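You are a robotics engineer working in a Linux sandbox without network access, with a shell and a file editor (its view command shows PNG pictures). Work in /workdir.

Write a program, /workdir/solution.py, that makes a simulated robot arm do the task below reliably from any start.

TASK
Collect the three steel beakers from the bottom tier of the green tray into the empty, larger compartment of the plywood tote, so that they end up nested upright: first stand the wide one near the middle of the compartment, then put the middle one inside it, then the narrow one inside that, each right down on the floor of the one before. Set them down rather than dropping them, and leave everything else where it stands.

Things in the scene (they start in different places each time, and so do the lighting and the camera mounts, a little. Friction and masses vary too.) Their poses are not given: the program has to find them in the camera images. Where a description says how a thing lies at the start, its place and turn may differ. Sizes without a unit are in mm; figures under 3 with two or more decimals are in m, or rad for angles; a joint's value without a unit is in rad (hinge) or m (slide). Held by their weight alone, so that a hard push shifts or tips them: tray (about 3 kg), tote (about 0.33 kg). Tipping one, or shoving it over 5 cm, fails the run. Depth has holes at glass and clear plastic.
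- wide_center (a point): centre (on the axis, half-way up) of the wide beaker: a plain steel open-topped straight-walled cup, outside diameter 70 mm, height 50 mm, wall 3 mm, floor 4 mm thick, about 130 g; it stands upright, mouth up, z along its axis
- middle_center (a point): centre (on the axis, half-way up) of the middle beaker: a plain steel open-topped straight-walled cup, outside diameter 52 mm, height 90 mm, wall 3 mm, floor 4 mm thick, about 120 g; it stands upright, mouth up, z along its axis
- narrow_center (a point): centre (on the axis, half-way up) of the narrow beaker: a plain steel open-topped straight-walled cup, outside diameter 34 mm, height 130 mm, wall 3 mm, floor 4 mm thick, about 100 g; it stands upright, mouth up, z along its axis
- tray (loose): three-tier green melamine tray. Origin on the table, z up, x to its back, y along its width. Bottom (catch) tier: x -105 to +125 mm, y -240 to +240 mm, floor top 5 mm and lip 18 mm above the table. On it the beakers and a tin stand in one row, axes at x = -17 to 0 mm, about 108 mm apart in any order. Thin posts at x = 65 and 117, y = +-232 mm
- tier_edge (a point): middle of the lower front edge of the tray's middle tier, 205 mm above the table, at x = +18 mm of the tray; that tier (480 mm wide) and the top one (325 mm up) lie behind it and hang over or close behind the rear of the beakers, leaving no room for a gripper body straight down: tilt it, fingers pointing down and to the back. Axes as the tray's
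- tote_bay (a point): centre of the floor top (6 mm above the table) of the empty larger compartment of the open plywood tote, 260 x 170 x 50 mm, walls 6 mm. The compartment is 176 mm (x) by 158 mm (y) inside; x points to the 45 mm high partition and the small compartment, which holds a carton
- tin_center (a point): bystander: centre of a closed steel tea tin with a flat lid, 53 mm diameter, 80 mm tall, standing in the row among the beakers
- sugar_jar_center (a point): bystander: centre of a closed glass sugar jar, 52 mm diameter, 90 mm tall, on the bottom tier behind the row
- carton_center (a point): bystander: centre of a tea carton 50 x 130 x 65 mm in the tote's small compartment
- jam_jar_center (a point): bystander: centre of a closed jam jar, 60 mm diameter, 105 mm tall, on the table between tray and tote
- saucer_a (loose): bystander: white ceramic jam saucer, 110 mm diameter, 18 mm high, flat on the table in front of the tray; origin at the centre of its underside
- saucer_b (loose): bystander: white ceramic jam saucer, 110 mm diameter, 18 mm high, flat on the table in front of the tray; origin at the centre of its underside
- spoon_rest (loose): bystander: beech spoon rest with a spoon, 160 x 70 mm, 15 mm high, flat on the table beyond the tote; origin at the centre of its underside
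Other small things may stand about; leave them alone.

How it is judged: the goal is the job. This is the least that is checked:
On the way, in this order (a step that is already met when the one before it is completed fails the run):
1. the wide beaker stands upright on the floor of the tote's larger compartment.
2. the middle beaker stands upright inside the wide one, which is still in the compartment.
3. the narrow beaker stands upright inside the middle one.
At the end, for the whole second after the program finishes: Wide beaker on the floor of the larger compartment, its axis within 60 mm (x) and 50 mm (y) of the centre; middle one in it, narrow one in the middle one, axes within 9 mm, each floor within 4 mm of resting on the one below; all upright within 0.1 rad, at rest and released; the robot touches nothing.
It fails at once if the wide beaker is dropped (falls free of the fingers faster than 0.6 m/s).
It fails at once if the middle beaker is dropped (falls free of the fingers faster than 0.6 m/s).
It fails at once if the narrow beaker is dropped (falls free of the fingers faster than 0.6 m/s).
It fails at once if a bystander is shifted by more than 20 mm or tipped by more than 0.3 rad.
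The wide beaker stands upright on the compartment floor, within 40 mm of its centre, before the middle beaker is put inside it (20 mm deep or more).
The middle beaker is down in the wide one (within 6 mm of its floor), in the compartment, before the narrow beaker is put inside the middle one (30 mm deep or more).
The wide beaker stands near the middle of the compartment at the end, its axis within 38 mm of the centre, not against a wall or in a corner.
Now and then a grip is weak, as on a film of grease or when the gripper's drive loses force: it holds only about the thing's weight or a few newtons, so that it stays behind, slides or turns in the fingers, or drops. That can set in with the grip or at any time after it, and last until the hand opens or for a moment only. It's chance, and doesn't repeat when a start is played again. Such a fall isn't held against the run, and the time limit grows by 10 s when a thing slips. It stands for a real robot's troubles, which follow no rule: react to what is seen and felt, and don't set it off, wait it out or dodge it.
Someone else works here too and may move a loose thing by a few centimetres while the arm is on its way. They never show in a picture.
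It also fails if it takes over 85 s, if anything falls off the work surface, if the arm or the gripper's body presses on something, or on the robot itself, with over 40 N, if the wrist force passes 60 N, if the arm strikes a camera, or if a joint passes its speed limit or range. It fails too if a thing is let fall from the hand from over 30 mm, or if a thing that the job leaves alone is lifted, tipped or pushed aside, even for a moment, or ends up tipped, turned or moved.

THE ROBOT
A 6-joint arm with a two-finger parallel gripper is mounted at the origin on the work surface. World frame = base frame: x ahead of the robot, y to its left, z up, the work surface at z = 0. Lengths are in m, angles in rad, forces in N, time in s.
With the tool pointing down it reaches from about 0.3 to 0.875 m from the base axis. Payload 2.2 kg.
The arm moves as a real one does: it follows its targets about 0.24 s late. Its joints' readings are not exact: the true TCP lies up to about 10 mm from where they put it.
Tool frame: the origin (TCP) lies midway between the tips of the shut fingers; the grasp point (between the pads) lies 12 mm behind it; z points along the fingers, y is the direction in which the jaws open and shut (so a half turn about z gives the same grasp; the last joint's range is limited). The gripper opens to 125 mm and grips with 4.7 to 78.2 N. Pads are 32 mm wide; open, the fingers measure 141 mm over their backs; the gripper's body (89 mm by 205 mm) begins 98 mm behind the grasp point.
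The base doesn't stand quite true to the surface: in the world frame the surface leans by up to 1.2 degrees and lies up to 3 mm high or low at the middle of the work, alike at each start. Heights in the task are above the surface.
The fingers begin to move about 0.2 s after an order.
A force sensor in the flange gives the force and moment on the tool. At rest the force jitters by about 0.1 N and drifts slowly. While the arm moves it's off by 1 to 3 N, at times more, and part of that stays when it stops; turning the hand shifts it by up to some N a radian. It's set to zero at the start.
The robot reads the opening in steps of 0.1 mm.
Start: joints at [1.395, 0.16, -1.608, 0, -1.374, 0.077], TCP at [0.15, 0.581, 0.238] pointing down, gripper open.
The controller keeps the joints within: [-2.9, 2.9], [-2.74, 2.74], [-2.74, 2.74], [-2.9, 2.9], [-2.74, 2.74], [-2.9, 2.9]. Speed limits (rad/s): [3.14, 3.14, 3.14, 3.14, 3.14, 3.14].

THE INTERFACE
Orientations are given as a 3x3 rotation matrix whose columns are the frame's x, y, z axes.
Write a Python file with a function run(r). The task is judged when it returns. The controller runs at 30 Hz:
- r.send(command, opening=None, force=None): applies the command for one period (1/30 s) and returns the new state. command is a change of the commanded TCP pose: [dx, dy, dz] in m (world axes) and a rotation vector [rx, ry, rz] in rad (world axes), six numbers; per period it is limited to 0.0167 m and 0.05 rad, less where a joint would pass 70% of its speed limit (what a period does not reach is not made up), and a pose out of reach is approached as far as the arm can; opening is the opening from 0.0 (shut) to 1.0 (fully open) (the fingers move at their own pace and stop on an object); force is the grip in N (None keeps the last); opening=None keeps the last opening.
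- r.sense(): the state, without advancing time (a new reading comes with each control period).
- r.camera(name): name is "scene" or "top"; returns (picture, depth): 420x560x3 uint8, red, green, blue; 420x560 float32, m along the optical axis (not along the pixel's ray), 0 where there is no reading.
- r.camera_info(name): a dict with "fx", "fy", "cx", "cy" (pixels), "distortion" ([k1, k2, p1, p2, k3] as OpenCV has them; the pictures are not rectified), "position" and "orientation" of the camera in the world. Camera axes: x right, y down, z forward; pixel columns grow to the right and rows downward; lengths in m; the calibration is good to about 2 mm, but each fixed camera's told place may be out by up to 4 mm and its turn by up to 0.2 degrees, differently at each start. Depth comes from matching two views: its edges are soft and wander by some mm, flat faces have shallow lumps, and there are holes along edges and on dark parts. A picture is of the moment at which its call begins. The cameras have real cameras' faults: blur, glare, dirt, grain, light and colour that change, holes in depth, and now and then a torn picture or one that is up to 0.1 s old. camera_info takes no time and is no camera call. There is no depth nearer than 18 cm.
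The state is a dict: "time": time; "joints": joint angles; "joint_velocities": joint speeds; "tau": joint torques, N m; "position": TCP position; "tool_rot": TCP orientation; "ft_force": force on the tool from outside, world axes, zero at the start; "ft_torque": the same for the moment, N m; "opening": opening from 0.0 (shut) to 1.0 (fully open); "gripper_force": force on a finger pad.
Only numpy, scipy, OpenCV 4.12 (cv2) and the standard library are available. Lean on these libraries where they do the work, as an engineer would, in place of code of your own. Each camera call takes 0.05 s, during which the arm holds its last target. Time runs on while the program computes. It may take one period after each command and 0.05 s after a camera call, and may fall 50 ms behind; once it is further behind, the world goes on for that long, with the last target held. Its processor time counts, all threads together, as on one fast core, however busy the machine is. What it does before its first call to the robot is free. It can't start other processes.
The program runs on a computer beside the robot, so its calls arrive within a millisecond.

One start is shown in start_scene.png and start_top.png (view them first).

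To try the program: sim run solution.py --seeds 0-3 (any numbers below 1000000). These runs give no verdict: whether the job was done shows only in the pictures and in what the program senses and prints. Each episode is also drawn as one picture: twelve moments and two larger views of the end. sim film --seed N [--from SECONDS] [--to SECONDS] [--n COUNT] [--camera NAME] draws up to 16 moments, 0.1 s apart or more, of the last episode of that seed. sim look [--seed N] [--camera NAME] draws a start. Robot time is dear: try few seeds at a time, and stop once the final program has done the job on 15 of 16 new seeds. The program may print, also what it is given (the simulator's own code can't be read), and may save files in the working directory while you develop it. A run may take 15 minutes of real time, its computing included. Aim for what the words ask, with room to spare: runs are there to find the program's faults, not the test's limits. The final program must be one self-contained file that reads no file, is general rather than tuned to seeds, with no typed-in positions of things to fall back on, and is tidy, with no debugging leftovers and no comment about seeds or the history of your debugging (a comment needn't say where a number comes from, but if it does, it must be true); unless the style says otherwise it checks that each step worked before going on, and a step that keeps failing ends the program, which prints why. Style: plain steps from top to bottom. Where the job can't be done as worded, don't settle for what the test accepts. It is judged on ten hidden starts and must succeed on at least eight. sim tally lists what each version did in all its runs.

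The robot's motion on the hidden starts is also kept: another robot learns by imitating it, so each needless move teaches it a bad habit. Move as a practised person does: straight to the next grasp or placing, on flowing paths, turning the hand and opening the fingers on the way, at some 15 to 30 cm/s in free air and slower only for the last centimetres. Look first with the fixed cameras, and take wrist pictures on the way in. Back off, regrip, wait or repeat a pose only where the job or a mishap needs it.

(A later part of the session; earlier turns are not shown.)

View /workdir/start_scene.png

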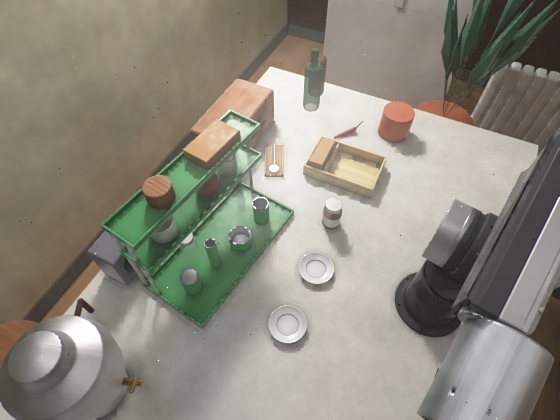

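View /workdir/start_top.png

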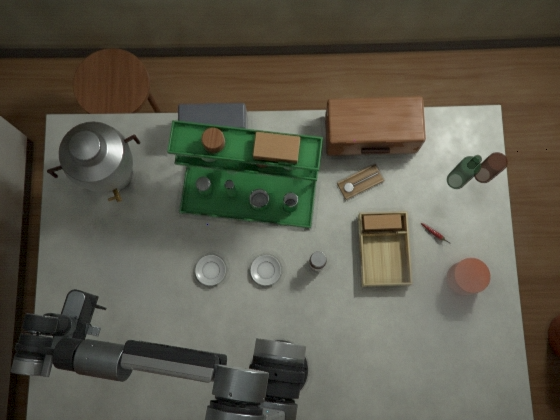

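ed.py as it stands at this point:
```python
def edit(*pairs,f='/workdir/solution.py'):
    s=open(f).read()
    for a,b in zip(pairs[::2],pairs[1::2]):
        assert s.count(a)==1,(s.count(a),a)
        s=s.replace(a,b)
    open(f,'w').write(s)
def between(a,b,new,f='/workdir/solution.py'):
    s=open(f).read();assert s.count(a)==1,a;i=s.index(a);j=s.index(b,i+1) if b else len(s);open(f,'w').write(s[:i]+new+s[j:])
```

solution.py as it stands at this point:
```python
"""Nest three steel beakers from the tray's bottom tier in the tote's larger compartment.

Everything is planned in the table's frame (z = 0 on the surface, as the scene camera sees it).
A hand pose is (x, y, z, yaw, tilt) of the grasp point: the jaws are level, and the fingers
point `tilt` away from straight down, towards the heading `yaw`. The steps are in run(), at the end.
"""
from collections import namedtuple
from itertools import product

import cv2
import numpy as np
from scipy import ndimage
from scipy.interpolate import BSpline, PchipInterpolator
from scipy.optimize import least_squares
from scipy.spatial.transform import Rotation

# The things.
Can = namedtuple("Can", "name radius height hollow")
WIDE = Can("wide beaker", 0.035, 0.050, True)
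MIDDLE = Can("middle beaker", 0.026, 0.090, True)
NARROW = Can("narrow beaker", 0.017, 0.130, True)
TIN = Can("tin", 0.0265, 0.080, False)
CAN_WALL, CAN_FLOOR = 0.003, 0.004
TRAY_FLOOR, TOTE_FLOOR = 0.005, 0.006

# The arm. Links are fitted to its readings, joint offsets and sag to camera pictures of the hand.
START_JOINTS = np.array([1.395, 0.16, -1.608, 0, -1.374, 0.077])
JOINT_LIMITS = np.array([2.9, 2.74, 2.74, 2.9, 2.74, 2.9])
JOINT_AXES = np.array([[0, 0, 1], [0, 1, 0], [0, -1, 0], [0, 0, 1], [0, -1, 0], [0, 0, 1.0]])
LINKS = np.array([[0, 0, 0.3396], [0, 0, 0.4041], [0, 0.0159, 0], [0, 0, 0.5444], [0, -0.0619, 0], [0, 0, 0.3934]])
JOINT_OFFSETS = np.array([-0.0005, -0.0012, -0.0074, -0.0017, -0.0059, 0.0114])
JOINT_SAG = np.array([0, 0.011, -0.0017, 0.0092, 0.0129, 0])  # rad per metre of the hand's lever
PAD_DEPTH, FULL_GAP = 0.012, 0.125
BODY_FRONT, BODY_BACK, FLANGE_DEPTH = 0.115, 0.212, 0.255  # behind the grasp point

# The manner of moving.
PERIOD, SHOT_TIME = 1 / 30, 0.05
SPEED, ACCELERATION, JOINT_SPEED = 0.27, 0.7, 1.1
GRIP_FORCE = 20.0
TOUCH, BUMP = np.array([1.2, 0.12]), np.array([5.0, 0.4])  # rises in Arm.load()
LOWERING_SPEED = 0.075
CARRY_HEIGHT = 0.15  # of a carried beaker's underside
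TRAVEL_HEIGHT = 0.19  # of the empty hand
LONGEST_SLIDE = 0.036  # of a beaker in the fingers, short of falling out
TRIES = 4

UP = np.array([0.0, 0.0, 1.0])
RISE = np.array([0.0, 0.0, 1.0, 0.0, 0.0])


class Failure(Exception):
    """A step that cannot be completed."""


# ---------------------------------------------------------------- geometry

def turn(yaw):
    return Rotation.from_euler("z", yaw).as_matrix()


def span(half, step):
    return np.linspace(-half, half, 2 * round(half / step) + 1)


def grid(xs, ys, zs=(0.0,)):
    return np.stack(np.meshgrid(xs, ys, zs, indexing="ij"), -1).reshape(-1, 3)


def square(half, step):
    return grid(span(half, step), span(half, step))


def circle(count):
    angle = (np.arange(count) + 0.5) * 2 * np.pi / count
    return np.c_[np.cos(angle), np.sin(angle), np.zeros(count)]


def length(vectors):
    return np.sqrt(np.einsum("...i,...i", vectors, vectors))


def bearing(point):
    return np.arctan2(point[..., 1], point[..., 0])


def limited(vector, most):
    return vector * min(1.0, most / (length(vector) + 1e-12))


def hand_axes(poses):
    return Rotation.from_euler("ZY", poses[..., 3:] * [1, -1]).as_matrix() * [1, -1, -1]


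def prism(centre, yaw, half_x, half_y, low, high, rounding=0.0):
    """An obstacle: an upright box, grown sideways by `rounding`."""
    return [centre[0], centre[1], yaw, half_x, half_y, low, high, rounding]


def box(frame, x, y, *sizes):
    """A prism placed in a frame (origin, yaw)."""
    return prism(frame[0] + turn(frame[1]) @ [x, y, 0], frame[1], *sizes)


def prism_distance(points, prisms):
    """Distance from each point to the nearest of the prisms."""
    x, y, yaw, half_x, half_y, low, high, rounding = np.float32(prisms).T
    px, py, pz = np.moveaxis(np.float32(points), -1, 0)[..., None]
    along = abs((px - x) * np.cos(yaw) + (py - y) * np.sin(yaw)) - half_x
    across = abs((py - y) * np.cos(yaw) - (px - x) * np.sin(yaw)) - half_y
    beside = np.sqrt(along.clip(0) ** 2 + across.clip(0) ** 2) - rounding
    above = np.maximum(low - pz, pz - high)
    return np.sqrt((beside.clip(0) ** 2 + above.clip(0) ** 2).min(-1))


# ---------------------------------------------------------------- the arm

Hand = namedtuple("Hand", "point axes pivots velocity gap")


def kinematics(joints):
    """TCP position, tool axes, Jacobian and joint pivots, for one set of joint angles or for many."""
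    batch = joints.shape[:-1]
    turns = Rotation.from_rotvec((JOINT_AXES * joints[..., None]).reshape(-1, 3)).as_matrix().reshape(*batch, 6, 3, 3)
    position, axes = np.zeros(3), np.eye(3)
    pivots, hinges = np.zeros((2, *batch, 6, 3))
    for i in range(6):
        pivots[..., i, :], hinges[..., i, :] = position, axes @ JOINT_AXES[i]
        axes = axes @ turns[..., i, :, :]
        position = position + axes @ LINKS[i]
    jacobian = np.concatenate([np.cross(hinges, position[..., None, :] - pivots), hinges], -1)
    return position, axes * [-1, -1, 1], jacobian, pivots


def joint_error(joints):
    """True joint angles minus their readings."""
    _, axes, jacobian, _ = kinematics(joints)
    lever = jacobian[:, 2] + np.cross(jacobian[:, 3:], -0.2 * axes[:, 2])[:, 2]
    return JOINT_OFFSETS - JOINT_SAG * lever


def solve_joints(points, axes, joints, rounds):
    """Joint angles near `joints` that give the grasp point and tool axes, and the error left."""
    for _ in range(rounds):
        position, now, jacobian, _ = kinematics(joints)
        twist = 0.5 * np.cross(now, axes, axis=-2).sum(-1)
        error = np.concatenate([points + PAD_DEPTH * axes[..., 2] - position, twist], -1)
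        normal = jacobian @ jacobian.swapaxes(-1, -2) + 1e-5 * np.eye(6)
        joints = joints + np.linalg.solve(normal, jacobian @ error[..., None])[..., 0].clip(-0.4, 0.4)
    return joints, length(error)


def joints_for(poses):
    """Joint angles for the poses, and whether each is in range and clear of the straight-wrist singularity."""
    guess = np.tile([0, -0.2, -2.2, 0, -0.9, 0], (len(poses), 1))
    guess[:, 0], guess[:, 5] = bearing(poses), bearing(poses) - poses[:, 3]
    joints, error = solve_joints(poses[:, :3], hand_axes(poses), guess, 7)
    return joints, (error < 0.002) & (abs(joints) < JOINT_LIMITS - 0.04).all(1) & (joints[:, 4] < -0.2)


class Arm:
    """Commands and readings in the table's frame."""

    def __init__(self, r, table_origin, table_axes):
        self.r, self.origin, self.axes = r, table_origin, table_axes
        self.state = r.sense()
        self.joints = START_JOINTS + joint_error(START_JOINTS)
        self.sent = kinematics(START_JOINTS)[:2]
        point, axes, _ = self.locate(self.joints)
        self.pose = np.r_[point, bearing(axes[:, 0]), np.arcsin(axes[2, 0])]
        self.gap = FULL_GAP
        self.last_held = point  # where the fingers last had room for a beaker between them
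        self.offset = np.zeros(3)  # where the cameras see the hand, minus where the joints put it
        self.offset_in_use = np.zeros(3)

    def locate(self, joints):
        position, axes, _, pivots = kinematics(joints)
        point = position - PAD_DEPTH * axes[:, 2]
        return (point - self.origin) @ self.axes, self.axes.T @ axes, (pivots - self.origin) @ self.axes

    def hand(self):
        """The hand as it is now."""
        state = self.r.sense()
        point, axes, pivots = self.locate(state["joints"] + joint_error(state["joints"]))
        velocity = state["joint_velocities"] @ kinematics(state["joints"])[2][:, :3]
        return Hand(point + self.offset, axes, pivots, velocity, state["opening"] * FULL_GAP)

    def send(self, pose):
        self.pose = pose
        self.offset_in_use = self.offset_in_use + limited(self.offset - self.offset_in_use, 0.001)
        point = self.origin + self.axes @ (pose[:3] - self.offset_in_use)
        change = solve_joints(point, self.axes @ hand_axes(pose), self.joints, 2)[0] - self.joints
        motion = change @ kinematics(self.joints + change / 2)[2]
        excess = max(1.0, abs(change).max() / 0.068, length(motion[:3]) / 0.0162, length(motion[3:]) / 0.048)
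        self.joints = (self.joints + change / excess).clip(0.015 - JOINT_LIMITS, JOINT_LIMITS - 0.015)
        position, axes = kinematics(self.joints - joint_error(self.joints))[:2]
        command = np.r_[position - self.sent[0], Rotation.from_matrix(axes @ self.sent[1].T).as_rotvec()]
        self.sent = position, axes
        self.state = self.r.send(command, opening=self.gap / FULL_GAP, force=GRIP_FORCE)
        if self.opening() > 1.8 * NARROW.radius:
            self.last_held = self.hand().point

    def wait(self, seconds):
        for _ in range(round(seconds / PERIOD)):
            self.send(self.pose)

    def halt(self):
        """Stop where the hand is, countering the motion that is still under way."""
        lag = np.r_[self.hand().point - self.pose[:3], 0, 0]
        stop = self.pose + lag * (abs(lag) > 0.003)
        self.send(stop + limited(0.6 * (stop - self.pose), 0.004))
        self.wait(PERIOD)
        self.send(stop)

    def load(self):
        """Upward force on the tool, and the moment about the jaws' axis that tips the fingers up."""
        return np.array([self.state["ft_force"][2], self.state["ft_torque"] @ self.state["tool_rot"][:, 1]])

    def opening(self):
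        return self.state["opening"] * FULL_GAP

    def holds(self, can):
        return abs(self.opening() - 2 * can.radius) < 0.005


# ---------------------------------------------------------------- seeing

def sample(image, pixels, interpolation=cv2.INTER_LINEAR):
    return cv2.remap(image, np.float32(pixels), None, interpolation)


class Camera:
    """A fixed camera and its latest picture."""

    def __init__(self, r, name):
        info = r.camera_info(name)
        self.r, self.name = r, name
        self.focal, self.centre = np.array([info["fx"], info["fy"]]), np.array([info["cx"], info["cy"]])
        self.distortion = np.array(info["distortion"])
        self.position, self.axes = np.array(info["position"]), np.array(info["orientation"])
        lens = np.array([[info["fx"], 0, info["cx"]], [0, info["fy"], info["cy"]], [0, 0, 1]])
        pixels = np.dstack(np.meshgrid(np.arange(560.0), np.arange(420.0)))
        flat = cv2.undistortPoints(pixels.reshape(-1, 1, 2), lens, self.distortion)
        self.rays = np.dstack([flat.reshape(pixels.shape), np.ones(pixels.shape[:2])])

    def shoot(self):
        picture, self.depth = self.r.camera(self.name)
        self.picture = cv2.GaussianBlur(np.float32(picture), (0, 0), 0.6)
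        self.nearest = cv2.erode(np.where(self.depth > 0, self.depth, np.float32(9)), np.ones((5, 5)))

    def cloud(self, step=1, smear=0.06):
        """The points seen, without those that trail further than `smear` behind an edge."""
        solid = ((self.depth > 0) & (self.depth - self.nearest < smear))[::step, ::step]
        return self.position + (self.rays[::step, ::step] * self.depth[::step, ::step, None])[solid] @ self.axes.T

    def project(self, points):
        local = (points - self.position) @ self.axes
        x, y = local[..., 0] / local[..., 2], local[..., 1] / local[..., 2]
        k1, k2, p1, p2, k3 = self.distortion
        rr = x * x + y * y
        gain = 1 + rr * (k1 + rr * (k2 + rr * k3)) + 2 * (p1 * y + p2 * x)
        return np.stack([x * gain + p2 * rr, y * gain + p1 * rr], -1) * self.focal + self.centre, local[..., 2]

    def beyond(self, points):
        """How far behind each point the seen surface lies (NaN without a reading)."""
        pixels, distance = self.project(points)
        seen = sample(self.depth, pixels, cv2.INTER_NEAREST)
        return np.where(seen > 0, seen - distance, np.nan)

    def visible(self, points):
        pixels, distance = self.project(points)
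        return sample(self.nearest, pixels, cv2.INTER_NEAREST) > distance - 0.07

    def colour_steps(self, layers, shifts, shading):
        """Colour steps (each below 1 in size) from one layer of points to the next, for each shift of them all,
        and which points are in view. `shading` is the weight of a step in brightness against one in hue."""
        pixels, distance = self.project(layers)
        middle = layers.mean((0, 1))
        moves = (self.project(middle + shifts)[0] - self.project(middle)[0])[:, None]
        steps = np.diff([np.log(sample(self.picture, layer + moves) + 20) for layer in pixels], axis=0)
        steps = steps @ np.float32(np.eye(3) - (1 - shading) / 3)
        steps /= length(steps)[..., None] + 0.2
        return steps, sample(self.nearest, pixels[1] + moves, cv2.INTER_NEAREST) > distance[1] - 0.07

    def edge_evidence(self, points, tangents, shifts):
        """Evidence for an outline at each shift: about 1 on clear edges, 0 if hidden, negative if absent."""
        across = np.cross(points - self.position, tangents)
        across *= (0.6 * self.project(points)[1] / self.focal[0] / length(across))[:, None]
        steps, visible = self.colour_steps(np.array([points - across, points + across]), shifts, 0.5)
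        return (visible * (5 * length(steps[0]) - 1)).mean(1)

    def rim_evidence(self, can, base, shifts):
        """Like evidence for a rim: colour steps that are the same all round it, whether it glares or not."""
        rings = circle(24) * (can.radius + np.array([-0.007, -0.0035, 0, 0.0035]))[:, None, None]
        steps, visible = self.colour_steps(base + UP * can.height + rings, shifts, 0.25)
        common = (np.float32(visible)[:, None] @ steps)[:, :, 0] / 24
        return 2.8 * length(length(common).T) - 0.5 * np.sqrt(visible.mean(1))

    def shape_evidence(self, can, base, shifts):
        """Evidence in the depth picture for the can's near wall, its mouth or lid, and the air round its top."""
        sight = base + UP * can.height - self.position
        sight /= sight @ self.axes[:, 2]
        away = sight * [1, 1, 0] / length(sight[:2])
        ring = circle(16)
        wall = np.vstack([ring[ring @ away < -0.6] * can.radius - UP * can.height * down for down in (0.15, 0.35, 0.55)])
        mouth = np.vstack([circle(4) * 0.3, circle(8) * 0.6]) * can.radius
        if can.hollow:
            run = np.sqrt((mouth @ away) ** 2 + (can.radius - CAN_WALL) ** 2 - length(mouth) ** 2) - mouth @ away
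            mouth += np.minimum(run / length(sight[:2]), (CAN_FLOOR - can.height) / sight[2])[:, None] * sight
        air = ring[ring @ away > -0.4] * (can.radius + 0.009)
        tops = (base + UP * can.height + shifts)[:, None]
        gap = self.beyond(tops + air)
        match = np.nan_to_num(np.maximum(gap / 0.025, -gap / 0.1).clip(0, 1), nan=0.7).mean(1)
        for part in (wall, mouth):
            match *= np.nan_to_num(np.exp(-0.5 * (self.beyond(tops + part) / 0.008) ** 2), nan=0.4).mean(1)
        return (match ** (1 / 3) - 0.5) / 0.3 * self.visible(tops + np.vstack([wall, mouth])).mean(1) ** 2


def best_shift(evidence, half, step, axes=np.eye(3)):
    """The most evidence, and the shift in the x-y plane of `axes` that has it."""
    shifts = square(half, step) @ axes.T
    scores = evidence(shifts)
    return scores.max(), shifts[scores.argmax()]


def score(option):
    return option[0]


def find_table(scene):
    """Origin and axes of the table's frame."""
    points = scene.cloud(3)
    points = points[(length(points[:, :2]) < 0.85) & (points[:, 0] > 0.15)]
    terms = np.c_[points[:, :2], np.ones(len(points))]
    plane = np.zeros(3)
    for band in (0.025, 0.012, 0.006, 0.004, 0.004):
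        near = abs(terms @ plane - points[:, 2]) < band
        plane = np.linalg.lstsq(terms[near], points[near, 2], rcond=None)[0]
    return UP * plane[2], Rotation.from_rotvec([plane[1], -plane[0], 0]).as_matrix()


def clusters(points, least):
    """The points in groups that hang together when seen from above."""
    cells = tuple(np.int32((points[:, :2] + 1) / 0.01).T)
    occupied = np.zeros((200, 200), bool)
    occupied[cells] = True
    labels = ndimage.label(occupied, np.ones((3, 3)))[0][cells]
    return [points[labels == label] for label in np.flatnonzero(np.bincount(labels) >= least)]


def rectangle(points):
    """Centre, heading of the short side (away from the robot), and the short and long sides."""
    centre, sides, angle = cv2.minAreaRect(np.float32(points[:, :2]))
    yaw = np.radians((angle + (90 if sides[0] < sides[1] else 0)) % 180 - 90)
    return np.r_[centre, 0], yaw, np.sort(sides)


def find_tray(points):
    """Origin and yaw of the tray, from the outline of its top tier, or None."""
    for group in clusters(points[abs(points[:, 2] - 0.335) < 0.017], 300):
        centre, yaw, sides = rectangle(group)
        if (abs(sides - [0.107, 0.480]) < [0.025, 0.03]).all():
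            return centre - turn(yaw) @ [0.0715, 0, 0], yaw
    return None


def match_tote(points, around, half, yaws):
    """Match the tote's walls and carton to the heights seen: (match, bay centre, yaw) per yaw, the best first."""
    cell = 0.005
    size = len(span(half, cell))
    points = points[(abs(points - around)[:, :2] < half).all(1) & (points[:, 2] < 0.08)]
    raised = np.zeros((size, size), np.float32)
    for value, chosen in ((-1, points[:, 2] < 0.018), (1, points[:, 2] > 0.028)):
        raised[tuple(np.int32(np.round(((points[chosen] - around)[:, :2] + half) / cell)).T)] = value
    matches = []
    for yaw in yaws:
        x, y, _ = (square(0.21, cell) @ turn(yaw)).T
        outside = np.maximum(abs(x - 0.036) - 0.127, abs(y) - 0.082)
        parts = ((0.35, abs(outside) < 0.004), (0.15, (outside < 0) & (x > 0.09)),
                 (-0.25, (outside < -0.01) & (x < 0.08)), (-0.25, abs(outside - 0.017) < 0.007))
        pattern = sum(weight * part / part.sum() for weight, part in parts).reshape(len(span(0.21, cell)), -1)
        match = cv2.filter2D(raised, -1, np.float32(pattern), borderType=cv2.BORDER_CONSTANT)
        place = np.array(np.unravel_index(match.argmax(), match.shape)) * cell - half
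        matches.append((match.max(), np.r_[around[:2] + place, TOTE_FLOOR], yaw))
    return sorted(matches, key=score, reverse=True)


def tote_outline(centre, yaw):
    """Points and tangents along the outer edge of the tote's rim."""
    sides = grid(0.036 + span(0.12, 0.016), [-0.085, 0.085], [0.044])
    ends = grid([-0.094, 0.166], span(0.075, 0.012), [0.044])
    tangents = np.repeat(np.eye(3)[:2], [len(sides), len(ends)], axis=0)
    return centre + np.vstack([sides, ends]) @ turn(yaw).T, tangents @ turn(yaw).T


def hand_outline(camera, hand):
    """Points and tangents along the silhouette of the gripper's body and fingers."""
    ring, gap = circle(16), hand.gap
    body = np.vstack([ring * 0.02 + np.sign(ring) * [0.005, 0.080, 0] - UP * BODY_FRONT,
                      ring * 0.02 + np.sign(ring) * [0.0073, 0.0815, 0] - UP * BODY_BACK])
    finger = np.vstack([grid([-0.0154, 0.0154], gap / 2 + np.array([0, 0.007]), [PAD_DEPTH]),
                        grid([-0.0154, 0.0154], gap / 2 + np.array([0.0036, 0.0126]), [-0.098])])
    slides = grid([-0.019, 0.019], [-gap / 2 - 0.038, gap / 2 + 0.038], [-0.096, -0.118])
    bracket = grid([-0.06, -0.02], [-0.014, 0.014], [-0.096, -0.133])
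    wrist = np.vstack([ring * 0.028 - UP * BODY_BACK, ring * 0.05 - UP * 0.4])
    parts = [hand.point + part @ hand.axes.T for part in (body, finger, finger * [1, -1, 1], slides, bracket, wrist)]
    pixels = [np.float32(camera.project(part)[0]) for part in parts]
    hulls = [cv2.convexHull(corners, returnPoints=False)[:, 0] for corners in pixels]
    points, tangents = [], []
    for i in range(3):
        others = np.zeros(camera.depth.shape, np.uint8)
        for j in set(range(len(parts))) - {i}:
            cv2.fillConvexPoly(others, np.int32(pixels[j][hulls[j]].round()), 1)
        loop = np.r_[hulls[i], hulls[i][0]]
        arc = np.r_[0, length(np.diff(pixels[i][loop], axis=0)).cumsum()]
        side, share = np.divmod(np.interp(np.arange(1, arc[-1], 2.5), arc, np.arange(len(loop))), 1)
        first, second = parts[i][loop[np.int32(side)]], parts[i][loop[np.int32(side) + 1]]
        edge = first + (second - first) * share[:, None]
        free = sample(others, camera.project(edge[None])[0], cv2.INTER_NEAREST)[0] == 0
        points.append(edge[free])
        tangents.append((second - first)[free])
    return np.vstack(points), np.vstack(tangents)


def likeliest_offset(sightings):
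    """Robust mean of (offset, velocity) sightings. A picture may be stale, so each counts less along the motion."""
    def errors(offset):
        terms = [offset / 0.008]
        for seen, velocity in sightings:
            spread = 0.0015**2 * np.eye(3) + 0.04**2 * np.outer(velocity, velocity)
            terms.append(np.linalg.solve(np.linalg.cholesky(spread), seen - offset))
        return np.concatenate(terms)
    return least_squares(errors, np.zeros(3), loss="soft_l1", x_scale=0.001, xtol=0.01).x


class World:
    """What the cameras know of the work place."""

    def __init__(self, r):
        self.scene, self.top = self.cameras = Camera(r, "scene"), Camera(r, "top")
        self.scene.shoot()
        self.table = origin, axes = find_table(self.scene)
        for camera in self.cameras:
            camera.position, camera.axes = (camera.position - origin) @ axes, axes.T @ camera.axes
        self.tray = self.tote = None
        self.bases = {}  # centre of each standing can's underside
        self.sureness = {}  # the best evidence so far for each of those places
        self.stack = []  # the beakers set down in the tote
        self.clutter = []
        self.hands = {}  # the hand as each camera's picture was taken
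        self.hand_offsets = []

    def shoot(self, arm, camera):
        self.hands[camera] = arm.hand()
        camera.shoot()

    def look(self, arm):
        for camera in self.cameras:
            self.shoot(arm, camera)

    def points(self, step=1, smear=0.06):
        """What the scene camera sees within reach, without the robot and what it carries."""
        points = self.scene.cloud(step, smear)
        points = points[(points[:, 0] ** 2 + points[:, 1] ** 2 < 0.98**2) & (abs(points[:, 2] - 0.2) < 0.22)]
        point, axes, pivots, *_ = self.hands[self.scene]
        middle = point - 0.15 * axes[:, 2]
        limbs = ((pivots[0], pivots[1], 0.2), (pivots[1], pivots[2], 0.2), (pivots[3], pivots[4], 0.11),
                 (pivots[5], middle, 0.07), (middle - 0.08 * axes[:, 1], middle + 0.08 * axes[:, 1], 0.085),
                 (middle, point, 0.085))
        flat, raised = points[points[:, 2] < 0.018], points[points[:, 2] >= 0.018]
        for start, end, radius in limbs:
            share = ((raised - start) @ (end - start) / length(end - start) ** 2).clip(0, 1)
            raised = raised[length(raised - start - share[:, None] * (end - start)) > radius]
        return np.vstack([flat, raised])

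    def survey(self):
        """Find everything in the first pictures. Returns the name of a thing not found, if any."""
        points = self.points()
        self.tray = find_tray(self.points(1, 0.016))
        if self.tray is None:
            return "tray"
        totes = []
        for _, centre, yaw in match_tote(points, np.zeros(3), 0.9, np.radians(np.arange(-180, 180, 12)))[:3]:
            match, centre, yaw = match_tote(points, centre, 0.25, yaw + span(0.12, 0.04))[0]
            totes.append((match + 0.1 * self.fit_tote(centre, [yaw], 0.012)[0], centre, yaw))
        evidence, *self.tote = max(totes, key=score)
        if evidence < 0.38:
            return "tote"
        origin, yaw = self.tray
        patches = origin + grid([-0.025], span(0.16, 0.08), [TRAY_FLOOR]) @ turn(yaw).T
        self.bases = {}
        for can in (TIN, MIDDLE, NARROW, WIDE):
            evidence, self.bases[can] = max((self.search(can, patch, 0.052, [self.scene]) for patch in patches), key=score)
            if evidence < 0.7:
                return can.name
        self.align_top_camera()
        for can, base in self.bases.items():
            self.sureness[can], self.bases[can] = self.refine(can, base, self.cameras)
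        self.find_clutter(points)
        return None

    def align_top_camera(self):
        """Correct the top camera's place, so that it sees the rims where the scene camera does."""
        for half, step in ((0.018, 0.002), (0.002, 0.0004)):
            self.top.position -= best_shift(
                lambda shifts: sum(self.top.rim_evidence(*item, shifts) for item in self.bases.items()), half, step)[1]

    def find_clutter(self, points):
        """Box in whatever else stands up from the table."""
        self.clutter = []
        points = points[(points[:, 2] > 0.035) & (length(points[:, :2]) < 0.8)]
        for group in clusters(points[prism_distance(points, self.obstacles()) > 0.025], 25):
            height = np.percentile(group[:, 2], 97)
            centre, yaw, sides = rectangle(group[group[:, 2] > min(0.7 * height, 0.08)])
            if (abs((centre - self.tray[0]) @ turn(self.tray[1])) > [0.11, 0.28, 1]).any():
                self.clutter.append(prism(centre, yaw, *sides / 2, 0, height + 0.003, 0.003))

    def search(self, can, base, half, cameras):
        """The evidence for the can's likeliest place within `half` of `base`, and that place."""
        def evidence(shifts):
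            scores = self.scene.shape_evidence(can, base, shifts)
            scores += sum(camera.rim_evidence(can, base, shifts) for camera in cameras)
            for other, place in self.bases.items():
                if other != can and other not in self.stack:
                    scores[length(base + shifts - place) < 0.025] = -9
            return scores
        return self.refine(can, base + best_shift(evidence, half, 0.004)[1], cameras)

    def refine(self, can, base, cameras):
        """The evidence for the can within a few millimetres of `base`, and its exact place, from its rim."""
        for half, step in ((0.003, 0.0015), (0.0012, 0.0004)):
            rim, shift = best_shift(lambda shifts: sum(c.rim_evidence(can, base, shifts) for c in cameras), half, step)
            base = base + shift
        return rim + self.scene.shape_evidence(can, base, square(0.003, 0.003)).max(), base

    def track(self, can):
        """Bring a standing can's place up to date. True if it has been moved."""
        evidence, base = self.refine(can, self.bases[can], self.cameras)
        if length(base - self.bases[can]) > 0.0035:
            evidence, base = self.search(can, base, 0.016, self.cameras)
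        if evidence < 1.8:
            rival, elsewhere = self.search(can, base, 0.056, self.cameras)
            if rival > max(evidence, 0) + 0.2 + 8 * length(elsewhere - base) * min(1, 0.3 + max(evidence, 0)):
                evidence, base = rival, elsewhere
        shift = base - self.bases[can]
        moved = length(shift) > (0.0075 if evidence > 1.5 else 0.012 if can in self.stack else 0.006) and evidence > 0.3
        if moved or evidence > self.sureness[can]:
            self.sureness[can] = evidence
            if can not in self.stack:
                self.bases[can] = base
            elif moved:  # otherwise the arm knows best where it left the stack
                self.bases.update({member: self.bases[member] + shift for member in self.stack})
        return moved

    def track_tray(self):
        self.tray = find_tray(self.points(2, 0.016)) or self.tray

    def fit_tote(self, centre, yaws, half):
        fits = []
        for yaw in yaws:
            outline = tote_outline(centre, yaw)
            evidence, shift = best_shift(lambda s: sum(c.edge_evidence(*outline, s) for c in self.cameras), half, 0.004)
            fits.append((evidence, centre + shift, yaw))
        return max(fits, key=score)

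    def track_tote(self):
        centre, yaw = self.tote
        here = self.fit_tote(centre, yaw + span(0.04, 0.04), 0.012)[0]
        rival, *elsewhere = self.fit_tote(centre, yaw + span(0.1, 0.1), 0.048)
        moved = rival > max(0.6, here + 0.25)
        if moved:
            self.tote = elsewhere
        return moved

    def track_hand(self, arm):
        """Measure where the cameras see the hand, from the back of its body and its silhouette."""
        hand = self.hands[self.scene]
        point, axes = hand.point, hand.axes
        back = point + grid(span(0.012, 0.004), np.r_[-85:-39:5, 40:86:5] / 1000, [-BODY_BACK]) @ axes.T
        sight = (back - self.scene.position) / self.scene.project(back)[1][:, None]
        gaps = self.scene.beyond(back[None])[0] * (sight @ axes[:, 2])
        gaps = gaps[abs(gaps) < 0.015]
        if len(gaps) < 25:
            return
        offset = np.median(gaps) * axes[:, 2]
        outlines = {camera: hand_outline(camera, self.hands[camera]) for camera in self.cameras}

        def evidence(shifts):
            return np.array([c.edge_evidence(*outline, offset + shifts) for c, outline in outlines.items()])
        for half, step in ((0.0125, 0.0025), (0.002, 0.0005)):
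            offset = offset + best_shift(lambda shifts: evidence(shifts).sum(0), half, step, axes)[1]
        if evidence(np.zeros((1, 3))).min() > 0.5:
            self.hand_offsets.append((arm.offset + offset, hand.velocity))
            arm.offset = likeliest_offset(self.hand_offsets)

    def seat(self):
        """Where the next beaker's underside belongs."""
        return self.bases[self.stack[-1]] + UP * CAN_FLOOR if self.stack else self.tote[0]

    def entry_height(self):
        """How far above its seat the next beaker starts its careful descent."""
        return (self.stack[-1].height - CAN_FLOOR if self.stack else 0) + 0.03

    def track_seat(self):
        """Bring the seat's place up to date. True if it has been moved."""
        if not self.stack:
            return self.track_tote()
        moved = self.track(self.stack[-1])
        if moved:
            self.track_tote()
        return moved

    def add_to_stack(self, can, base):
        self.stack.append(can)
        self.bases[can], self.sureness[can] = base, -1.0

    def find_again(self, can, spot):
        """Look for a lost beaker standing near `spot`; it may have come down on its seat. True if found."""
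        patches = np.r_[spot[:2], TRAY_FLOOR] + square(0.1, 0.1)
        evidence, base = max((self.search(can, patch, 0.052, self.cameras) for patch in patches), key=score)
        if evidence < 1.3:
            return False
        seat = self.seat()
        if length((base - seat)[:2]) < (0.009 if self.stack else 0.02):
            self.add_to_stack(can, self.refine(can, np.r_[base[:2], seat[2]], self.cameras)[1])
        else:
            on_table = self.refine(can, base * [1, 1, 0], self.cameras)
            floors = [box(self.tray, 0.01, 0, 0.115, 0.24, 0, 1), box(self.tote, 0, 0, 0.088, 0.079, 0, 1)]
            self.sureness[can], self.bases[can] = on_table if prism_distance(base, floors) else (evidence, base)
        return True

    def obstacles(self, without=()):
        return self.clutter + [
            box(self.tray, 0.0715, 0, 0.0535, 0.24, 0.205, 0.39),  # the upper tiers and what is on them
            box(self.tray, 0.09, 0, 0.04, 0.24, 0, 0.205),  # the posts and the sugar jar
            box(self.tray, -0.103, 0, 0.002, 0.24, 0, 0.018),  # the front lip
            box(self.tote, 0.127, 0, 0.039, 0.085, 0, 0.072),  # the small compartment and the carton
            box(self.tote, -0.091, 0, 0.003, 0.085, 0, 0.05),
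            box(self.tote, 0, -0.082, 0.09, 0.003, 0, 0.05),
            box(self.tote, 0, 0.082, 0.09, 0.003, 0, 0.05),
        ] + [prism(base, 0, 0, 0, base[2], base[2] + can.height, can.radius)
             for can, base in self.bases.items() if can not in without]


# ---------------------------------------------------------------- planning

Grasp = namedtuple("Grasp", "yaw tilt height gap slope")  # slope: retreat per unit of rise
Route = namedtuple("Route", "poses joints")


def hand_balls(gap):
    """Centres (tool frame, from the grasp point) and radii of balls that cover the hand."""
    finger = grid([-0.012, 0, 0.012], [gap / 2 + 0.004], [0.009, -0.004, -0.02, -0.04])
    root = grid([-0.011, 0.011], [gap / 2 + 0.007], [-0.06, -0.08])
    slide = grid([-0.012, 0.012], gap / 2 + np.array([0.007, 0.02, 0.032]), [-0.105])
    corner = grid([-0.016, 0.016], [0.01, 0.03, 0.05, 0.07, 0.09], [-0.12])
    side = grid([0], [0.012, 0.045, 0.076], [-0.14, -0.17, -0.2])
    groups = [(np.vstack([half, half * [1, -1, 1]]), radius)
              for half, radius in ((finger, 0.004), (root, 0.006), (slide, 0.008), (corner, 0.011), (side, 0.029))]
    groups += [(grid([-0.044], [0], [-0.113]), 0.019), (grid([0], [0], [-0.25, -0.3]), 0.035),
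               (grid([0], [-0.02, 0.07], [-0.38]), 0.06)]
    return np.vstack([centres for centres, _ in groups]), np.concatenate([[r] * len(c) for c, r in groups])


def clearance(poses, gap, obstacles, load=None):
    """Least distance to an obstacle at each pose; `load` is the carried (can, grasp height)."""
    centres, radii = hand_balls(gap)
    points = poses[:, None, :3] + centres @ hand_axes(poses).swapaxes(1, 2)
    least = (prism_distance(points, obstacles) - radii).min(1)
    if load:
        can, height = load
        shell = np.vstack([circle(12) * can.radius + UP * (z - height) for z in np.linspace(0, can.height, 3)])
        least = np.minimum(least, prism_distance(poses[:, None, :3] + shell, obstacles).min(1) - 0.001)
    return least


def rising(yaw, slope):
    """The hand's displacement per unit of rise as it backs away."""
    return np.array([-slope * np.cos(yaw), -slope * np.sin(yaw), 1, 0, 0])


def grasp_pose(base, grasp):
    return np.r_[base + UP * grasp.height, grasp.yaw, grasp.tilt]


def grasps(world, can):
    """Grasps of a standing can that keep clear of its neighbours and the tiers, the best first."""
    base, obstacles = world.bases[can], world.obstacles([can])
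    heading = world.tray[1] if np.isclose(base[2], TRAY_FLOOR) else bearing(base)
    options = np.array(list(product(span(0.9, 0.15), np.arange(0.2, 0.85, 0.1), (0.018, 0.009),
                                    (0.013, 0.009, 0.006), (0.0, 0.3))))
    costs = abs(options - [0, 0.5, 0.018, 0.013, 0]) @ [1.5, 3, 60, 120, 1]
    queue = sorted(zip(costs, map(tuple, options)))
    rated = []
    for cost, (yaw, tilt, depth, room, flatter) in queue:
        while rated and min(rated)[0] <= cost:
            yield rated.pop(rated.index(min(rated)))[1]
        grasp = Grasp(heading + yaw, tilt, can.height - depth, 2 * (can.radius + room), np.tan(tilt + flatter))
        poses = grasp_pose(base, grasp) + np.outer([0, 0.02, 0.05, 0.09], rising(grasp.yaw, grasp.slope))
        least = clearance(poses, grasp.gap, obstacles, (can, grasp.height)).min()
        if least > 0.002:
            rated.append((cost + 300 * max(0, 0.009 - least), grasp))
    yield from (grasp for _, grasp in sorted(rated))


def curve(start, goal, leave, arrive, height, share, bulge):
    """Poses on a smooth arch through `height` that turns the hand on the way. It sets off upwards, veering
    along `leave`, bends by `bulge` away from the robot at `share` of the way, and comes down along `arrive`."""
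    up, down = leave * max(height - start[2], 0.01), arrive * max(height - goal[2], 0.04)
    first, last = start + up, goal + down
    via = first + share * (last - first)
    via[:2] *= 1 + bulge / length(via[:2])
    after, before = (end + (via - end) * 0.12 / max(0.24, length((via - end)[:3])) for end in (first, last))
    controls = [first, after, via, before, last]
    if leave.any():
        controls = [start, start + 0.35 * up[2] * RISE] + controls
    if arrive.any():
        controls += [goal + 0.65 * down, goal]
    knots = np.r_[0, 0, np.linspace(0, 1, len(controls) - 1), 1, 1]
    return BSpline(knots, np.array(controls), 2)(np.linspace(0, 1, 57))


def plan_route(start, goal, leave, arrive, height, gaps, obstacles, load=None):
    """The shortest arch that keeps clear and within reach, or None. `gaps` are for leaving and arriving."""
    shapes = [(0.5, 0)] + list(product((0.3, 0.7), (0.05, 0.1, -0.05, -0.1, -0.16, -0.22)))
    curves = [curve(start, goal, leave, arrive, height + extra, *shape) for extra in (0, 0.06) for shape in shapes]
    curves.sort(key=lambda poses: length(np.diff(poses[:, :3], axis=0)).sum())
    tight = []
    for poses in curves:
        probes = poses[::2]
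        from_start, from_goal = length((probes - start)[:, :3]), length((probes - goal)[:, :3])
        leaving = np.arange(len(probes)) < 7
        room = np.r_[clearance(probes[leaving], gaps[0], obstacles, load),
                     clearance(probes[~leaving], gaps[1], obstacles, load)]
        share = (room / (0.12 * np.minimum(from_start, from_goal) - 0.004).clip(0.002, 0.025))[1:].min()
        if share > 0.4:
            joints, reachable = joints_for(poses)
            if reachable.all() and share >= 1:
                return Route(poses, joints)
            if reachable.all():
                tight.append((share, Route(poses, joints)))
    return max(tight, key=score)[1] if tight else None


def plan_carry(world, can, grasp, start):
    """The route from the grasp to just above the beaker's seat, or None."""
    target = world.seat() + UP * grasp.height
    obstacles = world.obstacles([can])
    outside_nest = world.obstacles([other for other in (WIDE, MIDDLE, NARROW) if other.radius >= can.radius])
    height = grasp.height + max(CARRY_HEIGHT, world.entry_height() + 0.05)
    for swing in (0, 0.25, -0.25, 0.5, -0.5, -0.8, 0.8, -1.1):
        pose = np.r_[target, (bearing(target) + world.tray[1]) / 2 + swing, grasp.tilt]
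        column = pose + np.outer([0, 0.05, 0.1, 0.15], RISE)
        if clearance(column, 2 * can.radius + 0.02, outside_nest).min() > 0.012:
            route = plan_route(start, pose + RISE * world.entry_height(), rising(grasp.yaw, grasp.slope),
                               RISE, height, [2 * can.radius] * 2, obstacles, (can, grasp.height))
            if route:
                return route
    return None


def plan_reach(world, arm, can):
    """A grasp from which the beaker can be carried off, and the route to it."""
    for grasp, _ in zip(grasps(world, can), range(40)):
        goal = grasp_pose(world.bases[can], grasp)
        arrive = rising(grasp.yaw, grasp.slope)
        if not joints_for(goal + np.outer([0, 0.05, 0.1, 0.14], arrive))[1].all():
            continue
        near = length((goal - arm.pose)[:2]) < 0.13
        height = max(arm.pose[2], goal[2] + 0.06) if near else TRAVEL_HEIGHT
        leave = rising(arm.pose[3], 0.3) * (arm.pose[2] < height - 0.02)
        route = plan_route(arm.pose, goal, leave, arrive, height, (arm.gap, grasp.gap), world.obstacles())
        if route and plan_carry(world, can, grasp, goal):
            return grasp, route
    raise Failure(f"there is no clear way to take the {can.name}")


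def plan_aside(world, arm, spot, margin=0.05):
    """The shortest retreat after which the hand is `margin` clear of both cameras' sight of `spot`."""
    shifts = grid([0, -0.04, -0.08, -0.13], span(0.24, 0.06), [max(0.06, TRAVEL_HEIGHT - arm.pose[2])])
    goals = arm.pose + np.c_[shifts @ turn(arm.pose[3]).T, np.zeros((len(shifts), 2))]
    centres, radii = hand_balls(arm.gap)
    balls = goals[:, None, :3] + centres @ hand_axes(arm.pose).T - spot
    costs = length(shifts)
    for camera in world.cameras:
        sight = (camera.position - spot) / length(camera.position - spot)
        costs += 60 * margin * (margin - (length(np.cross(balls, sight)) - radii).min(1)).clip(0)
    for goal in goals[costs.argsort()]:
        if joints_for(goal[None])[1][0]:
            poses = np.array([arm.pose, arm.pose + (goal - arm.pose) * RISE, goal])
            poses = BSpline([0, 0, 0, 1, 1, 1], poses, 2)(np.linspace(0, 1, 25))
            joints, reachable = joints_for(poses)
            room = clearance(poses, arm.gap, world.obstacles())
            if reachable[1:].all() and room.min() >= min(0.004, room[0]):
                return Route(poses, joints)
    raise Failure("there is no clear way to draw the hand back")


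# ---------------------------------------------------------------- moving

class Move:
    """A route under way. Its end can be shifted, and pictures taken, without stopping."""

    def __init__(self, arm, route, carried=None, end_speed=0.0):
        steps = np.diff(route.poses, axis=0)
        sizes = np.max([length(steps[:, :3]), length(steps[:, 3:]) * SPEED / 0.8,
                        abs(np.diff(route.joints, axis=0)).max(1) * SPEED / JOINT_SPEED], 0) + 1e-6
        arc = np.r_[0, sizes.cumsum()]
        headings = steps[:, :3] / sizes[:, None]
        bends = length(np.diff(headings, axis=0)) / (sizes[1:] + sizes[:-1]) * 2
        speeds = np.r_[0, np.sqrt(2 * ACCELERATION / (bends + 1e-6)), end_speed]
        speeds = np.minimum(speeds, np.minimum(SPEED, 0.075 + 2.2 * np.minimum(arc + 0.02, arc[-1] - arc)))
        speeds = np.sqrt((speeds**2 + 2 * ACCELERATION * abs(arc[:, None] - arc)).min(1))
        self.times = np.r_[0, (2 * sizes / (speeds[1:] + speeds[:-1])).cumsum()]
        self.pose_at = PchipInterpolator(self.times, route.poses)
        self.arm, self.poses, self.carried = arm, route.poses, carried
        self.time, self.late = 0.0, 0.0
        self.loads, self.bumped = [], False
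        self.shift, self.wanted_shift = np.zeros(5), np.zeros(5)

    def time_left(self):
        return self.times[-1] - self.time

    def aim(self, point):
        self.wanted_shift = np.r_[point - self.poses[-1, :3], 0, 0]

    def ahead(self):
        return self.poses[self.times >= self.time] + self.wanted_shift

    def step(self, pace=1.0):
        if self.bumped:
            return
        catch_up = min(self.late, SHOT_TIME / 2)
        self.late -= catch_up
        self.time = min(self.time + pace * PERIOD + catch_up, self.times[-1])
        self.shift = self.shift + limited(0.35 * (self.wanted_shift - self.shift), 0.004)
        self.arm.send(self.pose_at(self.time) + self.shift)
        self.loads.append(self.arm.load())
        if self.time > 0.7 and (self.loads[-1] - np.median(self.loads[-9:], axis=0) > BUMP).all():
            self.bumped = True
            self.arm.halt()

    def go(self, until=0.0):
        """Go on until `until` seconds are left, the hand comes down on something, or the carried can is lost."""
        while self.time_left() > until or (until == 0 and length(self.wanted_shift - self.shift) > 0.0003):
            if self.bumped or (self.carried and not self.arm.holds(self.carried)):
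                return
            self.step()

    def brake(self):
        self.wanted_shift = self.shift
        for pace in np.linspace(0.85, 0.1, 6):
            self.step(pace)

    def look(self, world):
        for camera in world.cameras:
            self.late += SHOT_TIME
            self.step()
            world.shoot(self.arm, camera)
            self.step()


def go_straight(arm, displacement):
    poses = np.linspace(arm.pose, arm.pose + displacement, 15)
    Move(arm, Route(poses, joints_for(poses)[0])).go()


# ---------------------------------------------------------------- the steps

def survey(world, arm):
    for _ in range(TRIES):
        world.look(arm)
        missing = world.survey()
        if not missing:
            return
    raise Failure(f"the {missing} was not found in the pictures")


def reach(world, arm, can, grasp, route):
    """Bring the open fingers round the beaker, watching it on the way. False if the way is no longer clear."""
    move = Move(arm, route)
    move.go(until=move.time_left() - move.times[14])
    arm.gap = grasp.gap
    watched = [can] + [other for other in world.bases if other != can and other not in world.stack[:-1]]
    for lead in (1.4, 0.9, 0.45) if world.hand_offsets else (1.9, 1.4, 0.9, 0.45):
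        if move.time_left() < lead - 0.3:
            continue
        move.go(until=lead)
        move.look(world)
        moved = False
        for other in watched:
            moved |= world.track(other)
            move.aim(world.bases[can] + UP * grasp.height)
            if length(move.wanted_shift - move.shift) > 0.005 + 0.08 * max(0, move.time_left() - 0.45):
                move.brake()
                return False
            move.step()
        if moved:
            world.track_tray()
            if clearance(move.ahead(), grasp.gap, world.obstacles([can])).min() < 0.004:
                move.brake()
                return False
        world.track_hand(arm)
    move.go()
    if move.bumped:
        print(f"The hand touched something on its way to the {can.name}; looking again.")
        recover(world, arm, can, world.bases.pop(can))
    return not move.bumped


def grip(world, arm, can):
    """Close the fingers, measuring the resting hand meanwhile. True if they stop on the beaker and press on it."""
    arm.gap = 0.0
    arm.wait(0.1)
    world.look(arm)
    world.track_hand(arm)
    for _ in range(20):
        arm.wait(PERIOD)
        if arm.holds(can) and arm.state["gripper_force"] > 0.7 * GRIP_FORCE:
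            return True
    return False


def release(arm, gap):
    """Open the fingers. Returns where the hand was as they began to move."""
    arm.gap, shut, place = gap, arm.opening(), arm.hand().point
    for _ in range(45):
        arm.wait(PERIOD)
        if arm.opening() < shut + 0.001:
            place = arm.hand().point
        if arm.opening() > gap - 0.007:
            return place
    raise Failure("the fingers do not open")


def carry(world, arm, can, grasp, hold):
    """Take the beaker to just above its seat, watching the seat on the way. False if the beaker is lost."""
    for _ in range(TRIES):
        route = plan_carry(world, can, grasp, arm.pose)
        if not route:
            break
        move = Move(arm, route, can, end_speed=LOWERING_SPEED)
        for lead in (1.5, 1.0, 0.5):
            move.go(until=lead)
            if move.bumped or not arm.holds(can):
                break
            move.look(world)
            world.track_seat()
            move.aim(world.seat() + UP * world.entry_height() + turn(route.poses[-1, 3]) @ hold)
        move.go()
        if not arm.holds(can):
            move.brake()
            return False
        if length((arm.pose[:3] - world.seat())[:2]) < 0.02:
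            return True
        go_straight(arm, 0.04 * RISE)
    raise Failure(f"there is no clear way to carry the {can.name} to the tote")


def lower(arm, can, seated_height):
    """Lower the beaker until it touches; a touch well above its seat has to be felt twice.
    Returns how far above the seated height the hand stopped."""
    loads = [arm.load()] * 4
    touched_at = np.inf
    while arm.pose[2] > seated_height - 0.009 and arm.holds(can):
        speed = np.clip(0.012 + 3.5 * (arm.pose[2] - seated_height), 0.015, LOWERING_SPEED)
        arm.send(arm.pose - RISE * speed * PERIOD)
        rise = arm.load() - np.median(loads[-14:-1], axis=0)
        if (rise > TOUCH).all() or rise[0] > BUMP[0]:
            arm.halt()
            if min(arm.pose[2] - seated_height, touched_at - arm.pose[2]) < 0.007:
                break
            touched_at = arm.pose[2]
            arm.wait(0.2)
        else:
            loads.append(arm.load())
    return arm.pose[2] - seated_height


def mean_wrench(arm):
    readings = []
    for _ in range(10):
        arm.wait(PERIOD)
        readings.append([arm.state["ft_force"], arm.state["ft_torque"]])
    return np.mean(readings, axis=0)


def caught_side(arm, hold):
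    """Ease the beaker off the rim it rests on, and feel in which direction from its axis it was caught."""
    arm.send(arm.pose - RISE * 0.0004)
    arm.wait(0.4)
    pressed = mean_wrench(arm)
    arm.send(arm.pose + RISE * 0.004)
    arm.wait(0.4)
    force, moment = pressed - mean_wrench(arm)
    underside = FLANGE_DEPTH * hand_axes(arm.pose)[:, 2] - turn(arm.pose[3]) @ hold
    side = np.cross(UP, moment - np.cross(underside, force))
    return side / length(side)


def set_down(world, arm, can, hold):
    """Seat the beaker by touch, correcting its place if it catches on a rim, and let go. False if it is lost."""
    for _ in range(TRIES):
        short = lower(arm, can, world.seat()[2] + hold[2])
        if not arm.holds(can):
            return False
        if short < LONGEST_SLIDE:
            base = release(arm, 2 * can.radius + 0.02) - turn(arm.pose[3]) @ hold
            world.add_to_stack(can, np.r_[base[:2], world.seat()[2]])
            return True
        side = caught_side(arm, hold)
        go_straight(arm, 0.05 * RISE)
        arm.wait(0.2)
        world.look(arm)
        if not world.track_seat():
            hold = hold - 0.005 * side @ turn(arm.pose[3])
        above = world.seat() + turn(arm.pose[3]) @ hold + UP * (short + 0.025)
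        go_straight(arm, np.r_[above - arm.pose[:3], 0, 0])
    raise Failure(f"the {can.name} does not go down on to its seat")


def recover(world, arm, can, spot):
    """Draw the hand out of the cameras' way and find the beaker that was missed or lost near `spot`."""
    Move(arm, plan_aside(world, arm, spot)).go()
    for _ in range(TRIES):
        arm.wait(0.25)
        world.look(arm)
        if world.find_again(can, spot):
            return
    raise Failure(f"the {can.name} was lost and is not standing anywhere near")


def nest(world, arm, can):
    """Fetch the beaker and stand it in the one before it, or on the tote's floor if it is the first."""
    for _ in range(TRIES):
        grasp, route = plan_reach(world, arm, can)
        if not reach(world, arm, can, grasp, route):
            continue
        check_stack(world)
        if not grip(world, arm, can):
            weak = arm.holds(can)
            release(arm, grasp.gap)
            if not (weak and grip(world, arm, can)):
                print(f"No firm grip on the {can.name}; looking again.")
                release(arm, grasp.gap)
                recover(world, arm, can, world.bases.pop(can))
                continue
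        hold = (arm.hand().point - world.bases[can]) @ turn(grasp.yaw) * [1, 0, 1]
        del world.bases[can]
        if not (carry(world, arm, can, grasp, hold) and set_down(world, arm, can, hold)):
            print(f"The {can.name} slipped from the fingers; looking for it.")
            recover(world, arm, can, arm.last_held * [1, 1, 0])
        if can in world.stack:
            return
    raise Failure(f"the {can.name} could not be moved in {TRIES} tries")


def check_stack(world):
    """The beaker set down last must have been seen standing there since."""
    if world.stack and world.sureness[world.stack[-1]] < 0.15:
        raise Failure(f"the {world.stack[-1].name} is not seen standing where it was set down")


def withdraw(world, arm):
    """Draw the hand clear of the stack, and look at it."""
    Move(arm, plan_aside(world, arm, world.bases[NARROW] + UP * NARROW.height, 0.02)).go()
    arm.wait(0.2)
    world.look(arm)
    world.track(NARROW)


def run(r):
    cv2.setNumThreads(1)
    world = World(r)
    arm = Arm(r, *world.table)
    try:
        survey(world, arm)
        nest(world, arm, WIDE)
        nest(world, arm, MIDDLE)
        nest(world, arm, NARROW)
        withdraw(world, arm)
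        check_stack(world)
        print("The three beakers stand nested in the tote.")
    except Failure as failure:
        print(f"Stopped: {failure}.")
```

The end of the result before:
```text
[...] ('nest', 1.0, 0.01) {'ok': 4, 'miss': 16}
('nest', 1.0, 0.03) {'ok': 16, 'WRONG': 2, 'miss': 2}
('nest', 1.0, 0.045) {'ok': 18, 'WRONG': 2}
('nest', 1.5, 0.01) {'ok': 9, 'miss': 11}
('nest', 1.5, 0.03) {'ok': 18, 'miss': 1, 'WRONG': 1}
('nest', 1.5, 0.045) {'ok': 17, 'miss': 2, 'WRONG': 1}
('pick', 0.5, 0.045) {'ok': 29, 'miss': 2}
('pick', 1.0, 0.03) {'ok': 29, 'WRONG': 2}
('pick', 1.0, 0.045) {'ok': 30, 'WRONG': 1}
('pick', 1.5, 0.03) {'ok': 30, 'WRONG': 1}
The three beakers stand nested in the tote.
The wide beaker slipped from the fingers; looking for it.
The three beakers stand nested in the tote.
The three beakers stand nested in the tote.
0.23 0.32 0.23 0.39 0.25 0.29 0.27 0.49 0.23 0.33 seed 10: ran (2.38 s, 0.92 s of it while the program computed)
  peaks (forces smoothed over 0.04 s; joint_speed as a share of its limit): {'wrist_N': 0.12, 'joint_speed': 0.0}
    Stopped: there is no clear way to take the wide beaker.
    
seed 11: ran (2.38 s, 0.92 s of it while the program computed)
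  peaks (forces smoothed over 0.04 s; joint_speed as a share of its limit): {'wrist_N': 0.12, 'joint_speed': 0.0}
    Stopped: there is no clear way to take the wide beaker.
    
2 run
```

```bash
cd /workdir; python3 - <<'E'
from ed import *
edit('''        if length(base - self.bases[can]) > 0.0035:
            evidence, base = self.search(can, base, 0.016, self.cameras)
        if evidence < 1.8:
''','''        if evidence < 1.8 or length(base - self.bases[can]) > 0.0035:
''','max(evidence, 0) + 0.2 + 8 * length(elsewhere - base) * min(1, 0.3 + max(evidence, 0))','max(evidence, 0) + 0.05 + length(elsewhere - base) * np.clip(6 + 12 * evidence, 6, 14)',
'''            box(self.tray, -0.103, 0, 0.002, 0.24, 0, 0.018),  # the front lip
''','','''            box(self.tray, 0.09, 0, 0.04, 0.24, 0, 0.205),  # the posts and the sugar jar
''','''            box(self.tray, 0.1, 0, 0.04, 0.24, 0, 0.095),  # where the sugar jar may be: glass gives no depth
            box(self.tray, 0.091, -0.232, 0.031, 0.005, 0, 0.205),  # the posts
            box(self.tray, 0.091, 0.232, 0.031, 0.005, 0, 0.205),
''','''        least = np.minimum(least, prism_distance(poses[:, None, :3] + shell, obstacles).min(1) - 0.001)
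''','''        room = prism_distance(poses[:, None, :3] + shell, obstacles).min(1)
        room[length((poses - poses[0])[:, :3]) < 0.11] += max(0, 0.01 - room[0])  # it may start out against something
        least = np.minimum(least, room)
''','''        leaving = np.arange(len(probes)) < 7
        room = np.r_[clearance(probes[leaving], gaps[0], obstacles, load),
                     clearance(probes[~leaving], gaps[1], obstacles, load)]
''','''        room = clearance(probes, gaps[1], obstacles, load)
        room[:7] = clearance(probes[:7], gaps[0], obstacles, load)
''')
E
python3 c.py 0 9 | tail -30 | grep -E 'miss|WRONG'
cat tc.py > stress.py; cat >> stress.py <<'E'
rng=np.random.default_rng(1);n=0;T=[];C=[]
for i in range(24):
    r=R(i);w=World(r);a=Arm(r,*w.table);w.look(a);w.survey();B=dict(w.bases);P=a.pose
    for k in range(8):
        while 1:
            cs=[WIDE,MIDDLE,NARROW,TIN];ys=rng.permutation([-.162,-.054,.054,.162])
            Lc={c:np.array([{WIDE:-.015,MIDDLE:-.025,NARROW:-.03,TIN:-.012}[c]+rng.uniform(-1,1)*(.008 if c==TIN else .028),y+rng.uniform(-1,1)*(.004 if c==TIN else .035),TRAY_FLOOR]) for c,y in zip(cs,ys)}
            if k>3: c=cs[rng.integers(3)];Lc[c]=Lc[c]+circle(40)[rng.integers(40)]*.03
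            if all(length(Lc[c]-Lc[d])>c.radius+d.radius+.008 for c in cs for d in cs if c!=d) and all(abs(Lc[c][1])+c.radius<.235 for c in cs): break
        w.bases={c:w.tray[0]+turn(w.tray[1])@b for c,b in Lc.items()};w.stack=[];a.pose=P;a.gap=FULL_GAP
        try:
            for can in cs[:3]:
                t=time.process_time();g,ro=plan_reach(w,a,can);T.append(time.process_time()-t);ca=plan_carry(w,can,g,ro.poses[-1]+np.r_[rng.normal(size=3)*.001,0,0])
                if not ca: raise Failure('carry2')
                C.append(clearance(ro.poses[20:],g.gap,w.obstacles([can])).min())
                a.pose=ca.poses[-1]-RISE*w.entry_height();w.add_to_stack(can,w.seat());a.gap=2*can.radius+.02
            plan_aside(w,a,w.bases[NARROW]+UP*.13,.02)
        except Failure as f: print(i,k,f,'yaw %.2f r %.2f'%(w.tray[1],length(w.bases[can])),[(b[:2]*1e3).round() for b in Lc.values()])
print(np.percentile(T,[50,95,100]),np.percentile(C,[0,2,10,50]))
E
python3 stress.py
```

```text
('nest', 0.5, 0.01) {'ok': 7, 'miss': 13}
('nest', 0.5, 0.02) {'ok': 18, 'miss': 1, 'WRONG': 1}
('nest', 0.5, 0.03) {'ok': 18, 'miss': 1, 'WRONG': 1}
('nest', 0.5, 0.045) {'ok': 16, 'miss': 2, 'WRONG': 2}
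('nest', 1.0, 0.01) {'ok': 2, 'miss': 16, 'WRONG': 2}
('nest', 1.0, 0.02) {'ok': 18, 'miss': 1, 'WRONG': 1}
('nest', 1.0, 0.045) {'ok': 17, 'miss': 1, 'WRONG': 2}
('nest', 1.5, 0.01) {'ok': 8, 'miss': 12}
('nest', 1.5, 0.02) {'ok': 19, 'miss': 1}
('nest', 1.5, 0.03) {'ok': 18, 'miss': 2}
('nest', 1.5, 0.045) {'ok': 19, 'WRONG': 1}
3 4 there is no clear way to take the wide beaker yaw -0.14 r 0.61 [array([ 13., -56.]), array([-36., 168.]), array([-22.,   2.]), array([ -12., -160.])]
5 2 there is no clear way to take the middle beaker yaw 0.13 r 0.53 [array([  4., 159.]), array([-19., -82.]), array([ -42., -130.]), array([-9., 53.])]
14 7 there is no clear way to take the wide beaker yaw 0.22 r 0.55 [array([-12., 150.]), array([-43.,  86.]), array([-10., -40.]), array([  -8., -164.])]
19 2 there is no clear way to take the wide beaker yaw -0.18 r 0.52 [array([-16.,  79.]), array([-50., -23.]), array([-53., 130.]), array([  -5., -165.])]
23 5 carry2 yaw -0.16 r 0.54 [array([-14., -23.]), array([-55., 153.]), array([ -26., -174.]), array([-18.,  55.])]
[0.021 0.113 1.574] [0.002 0.007 0.01  0.031]
```

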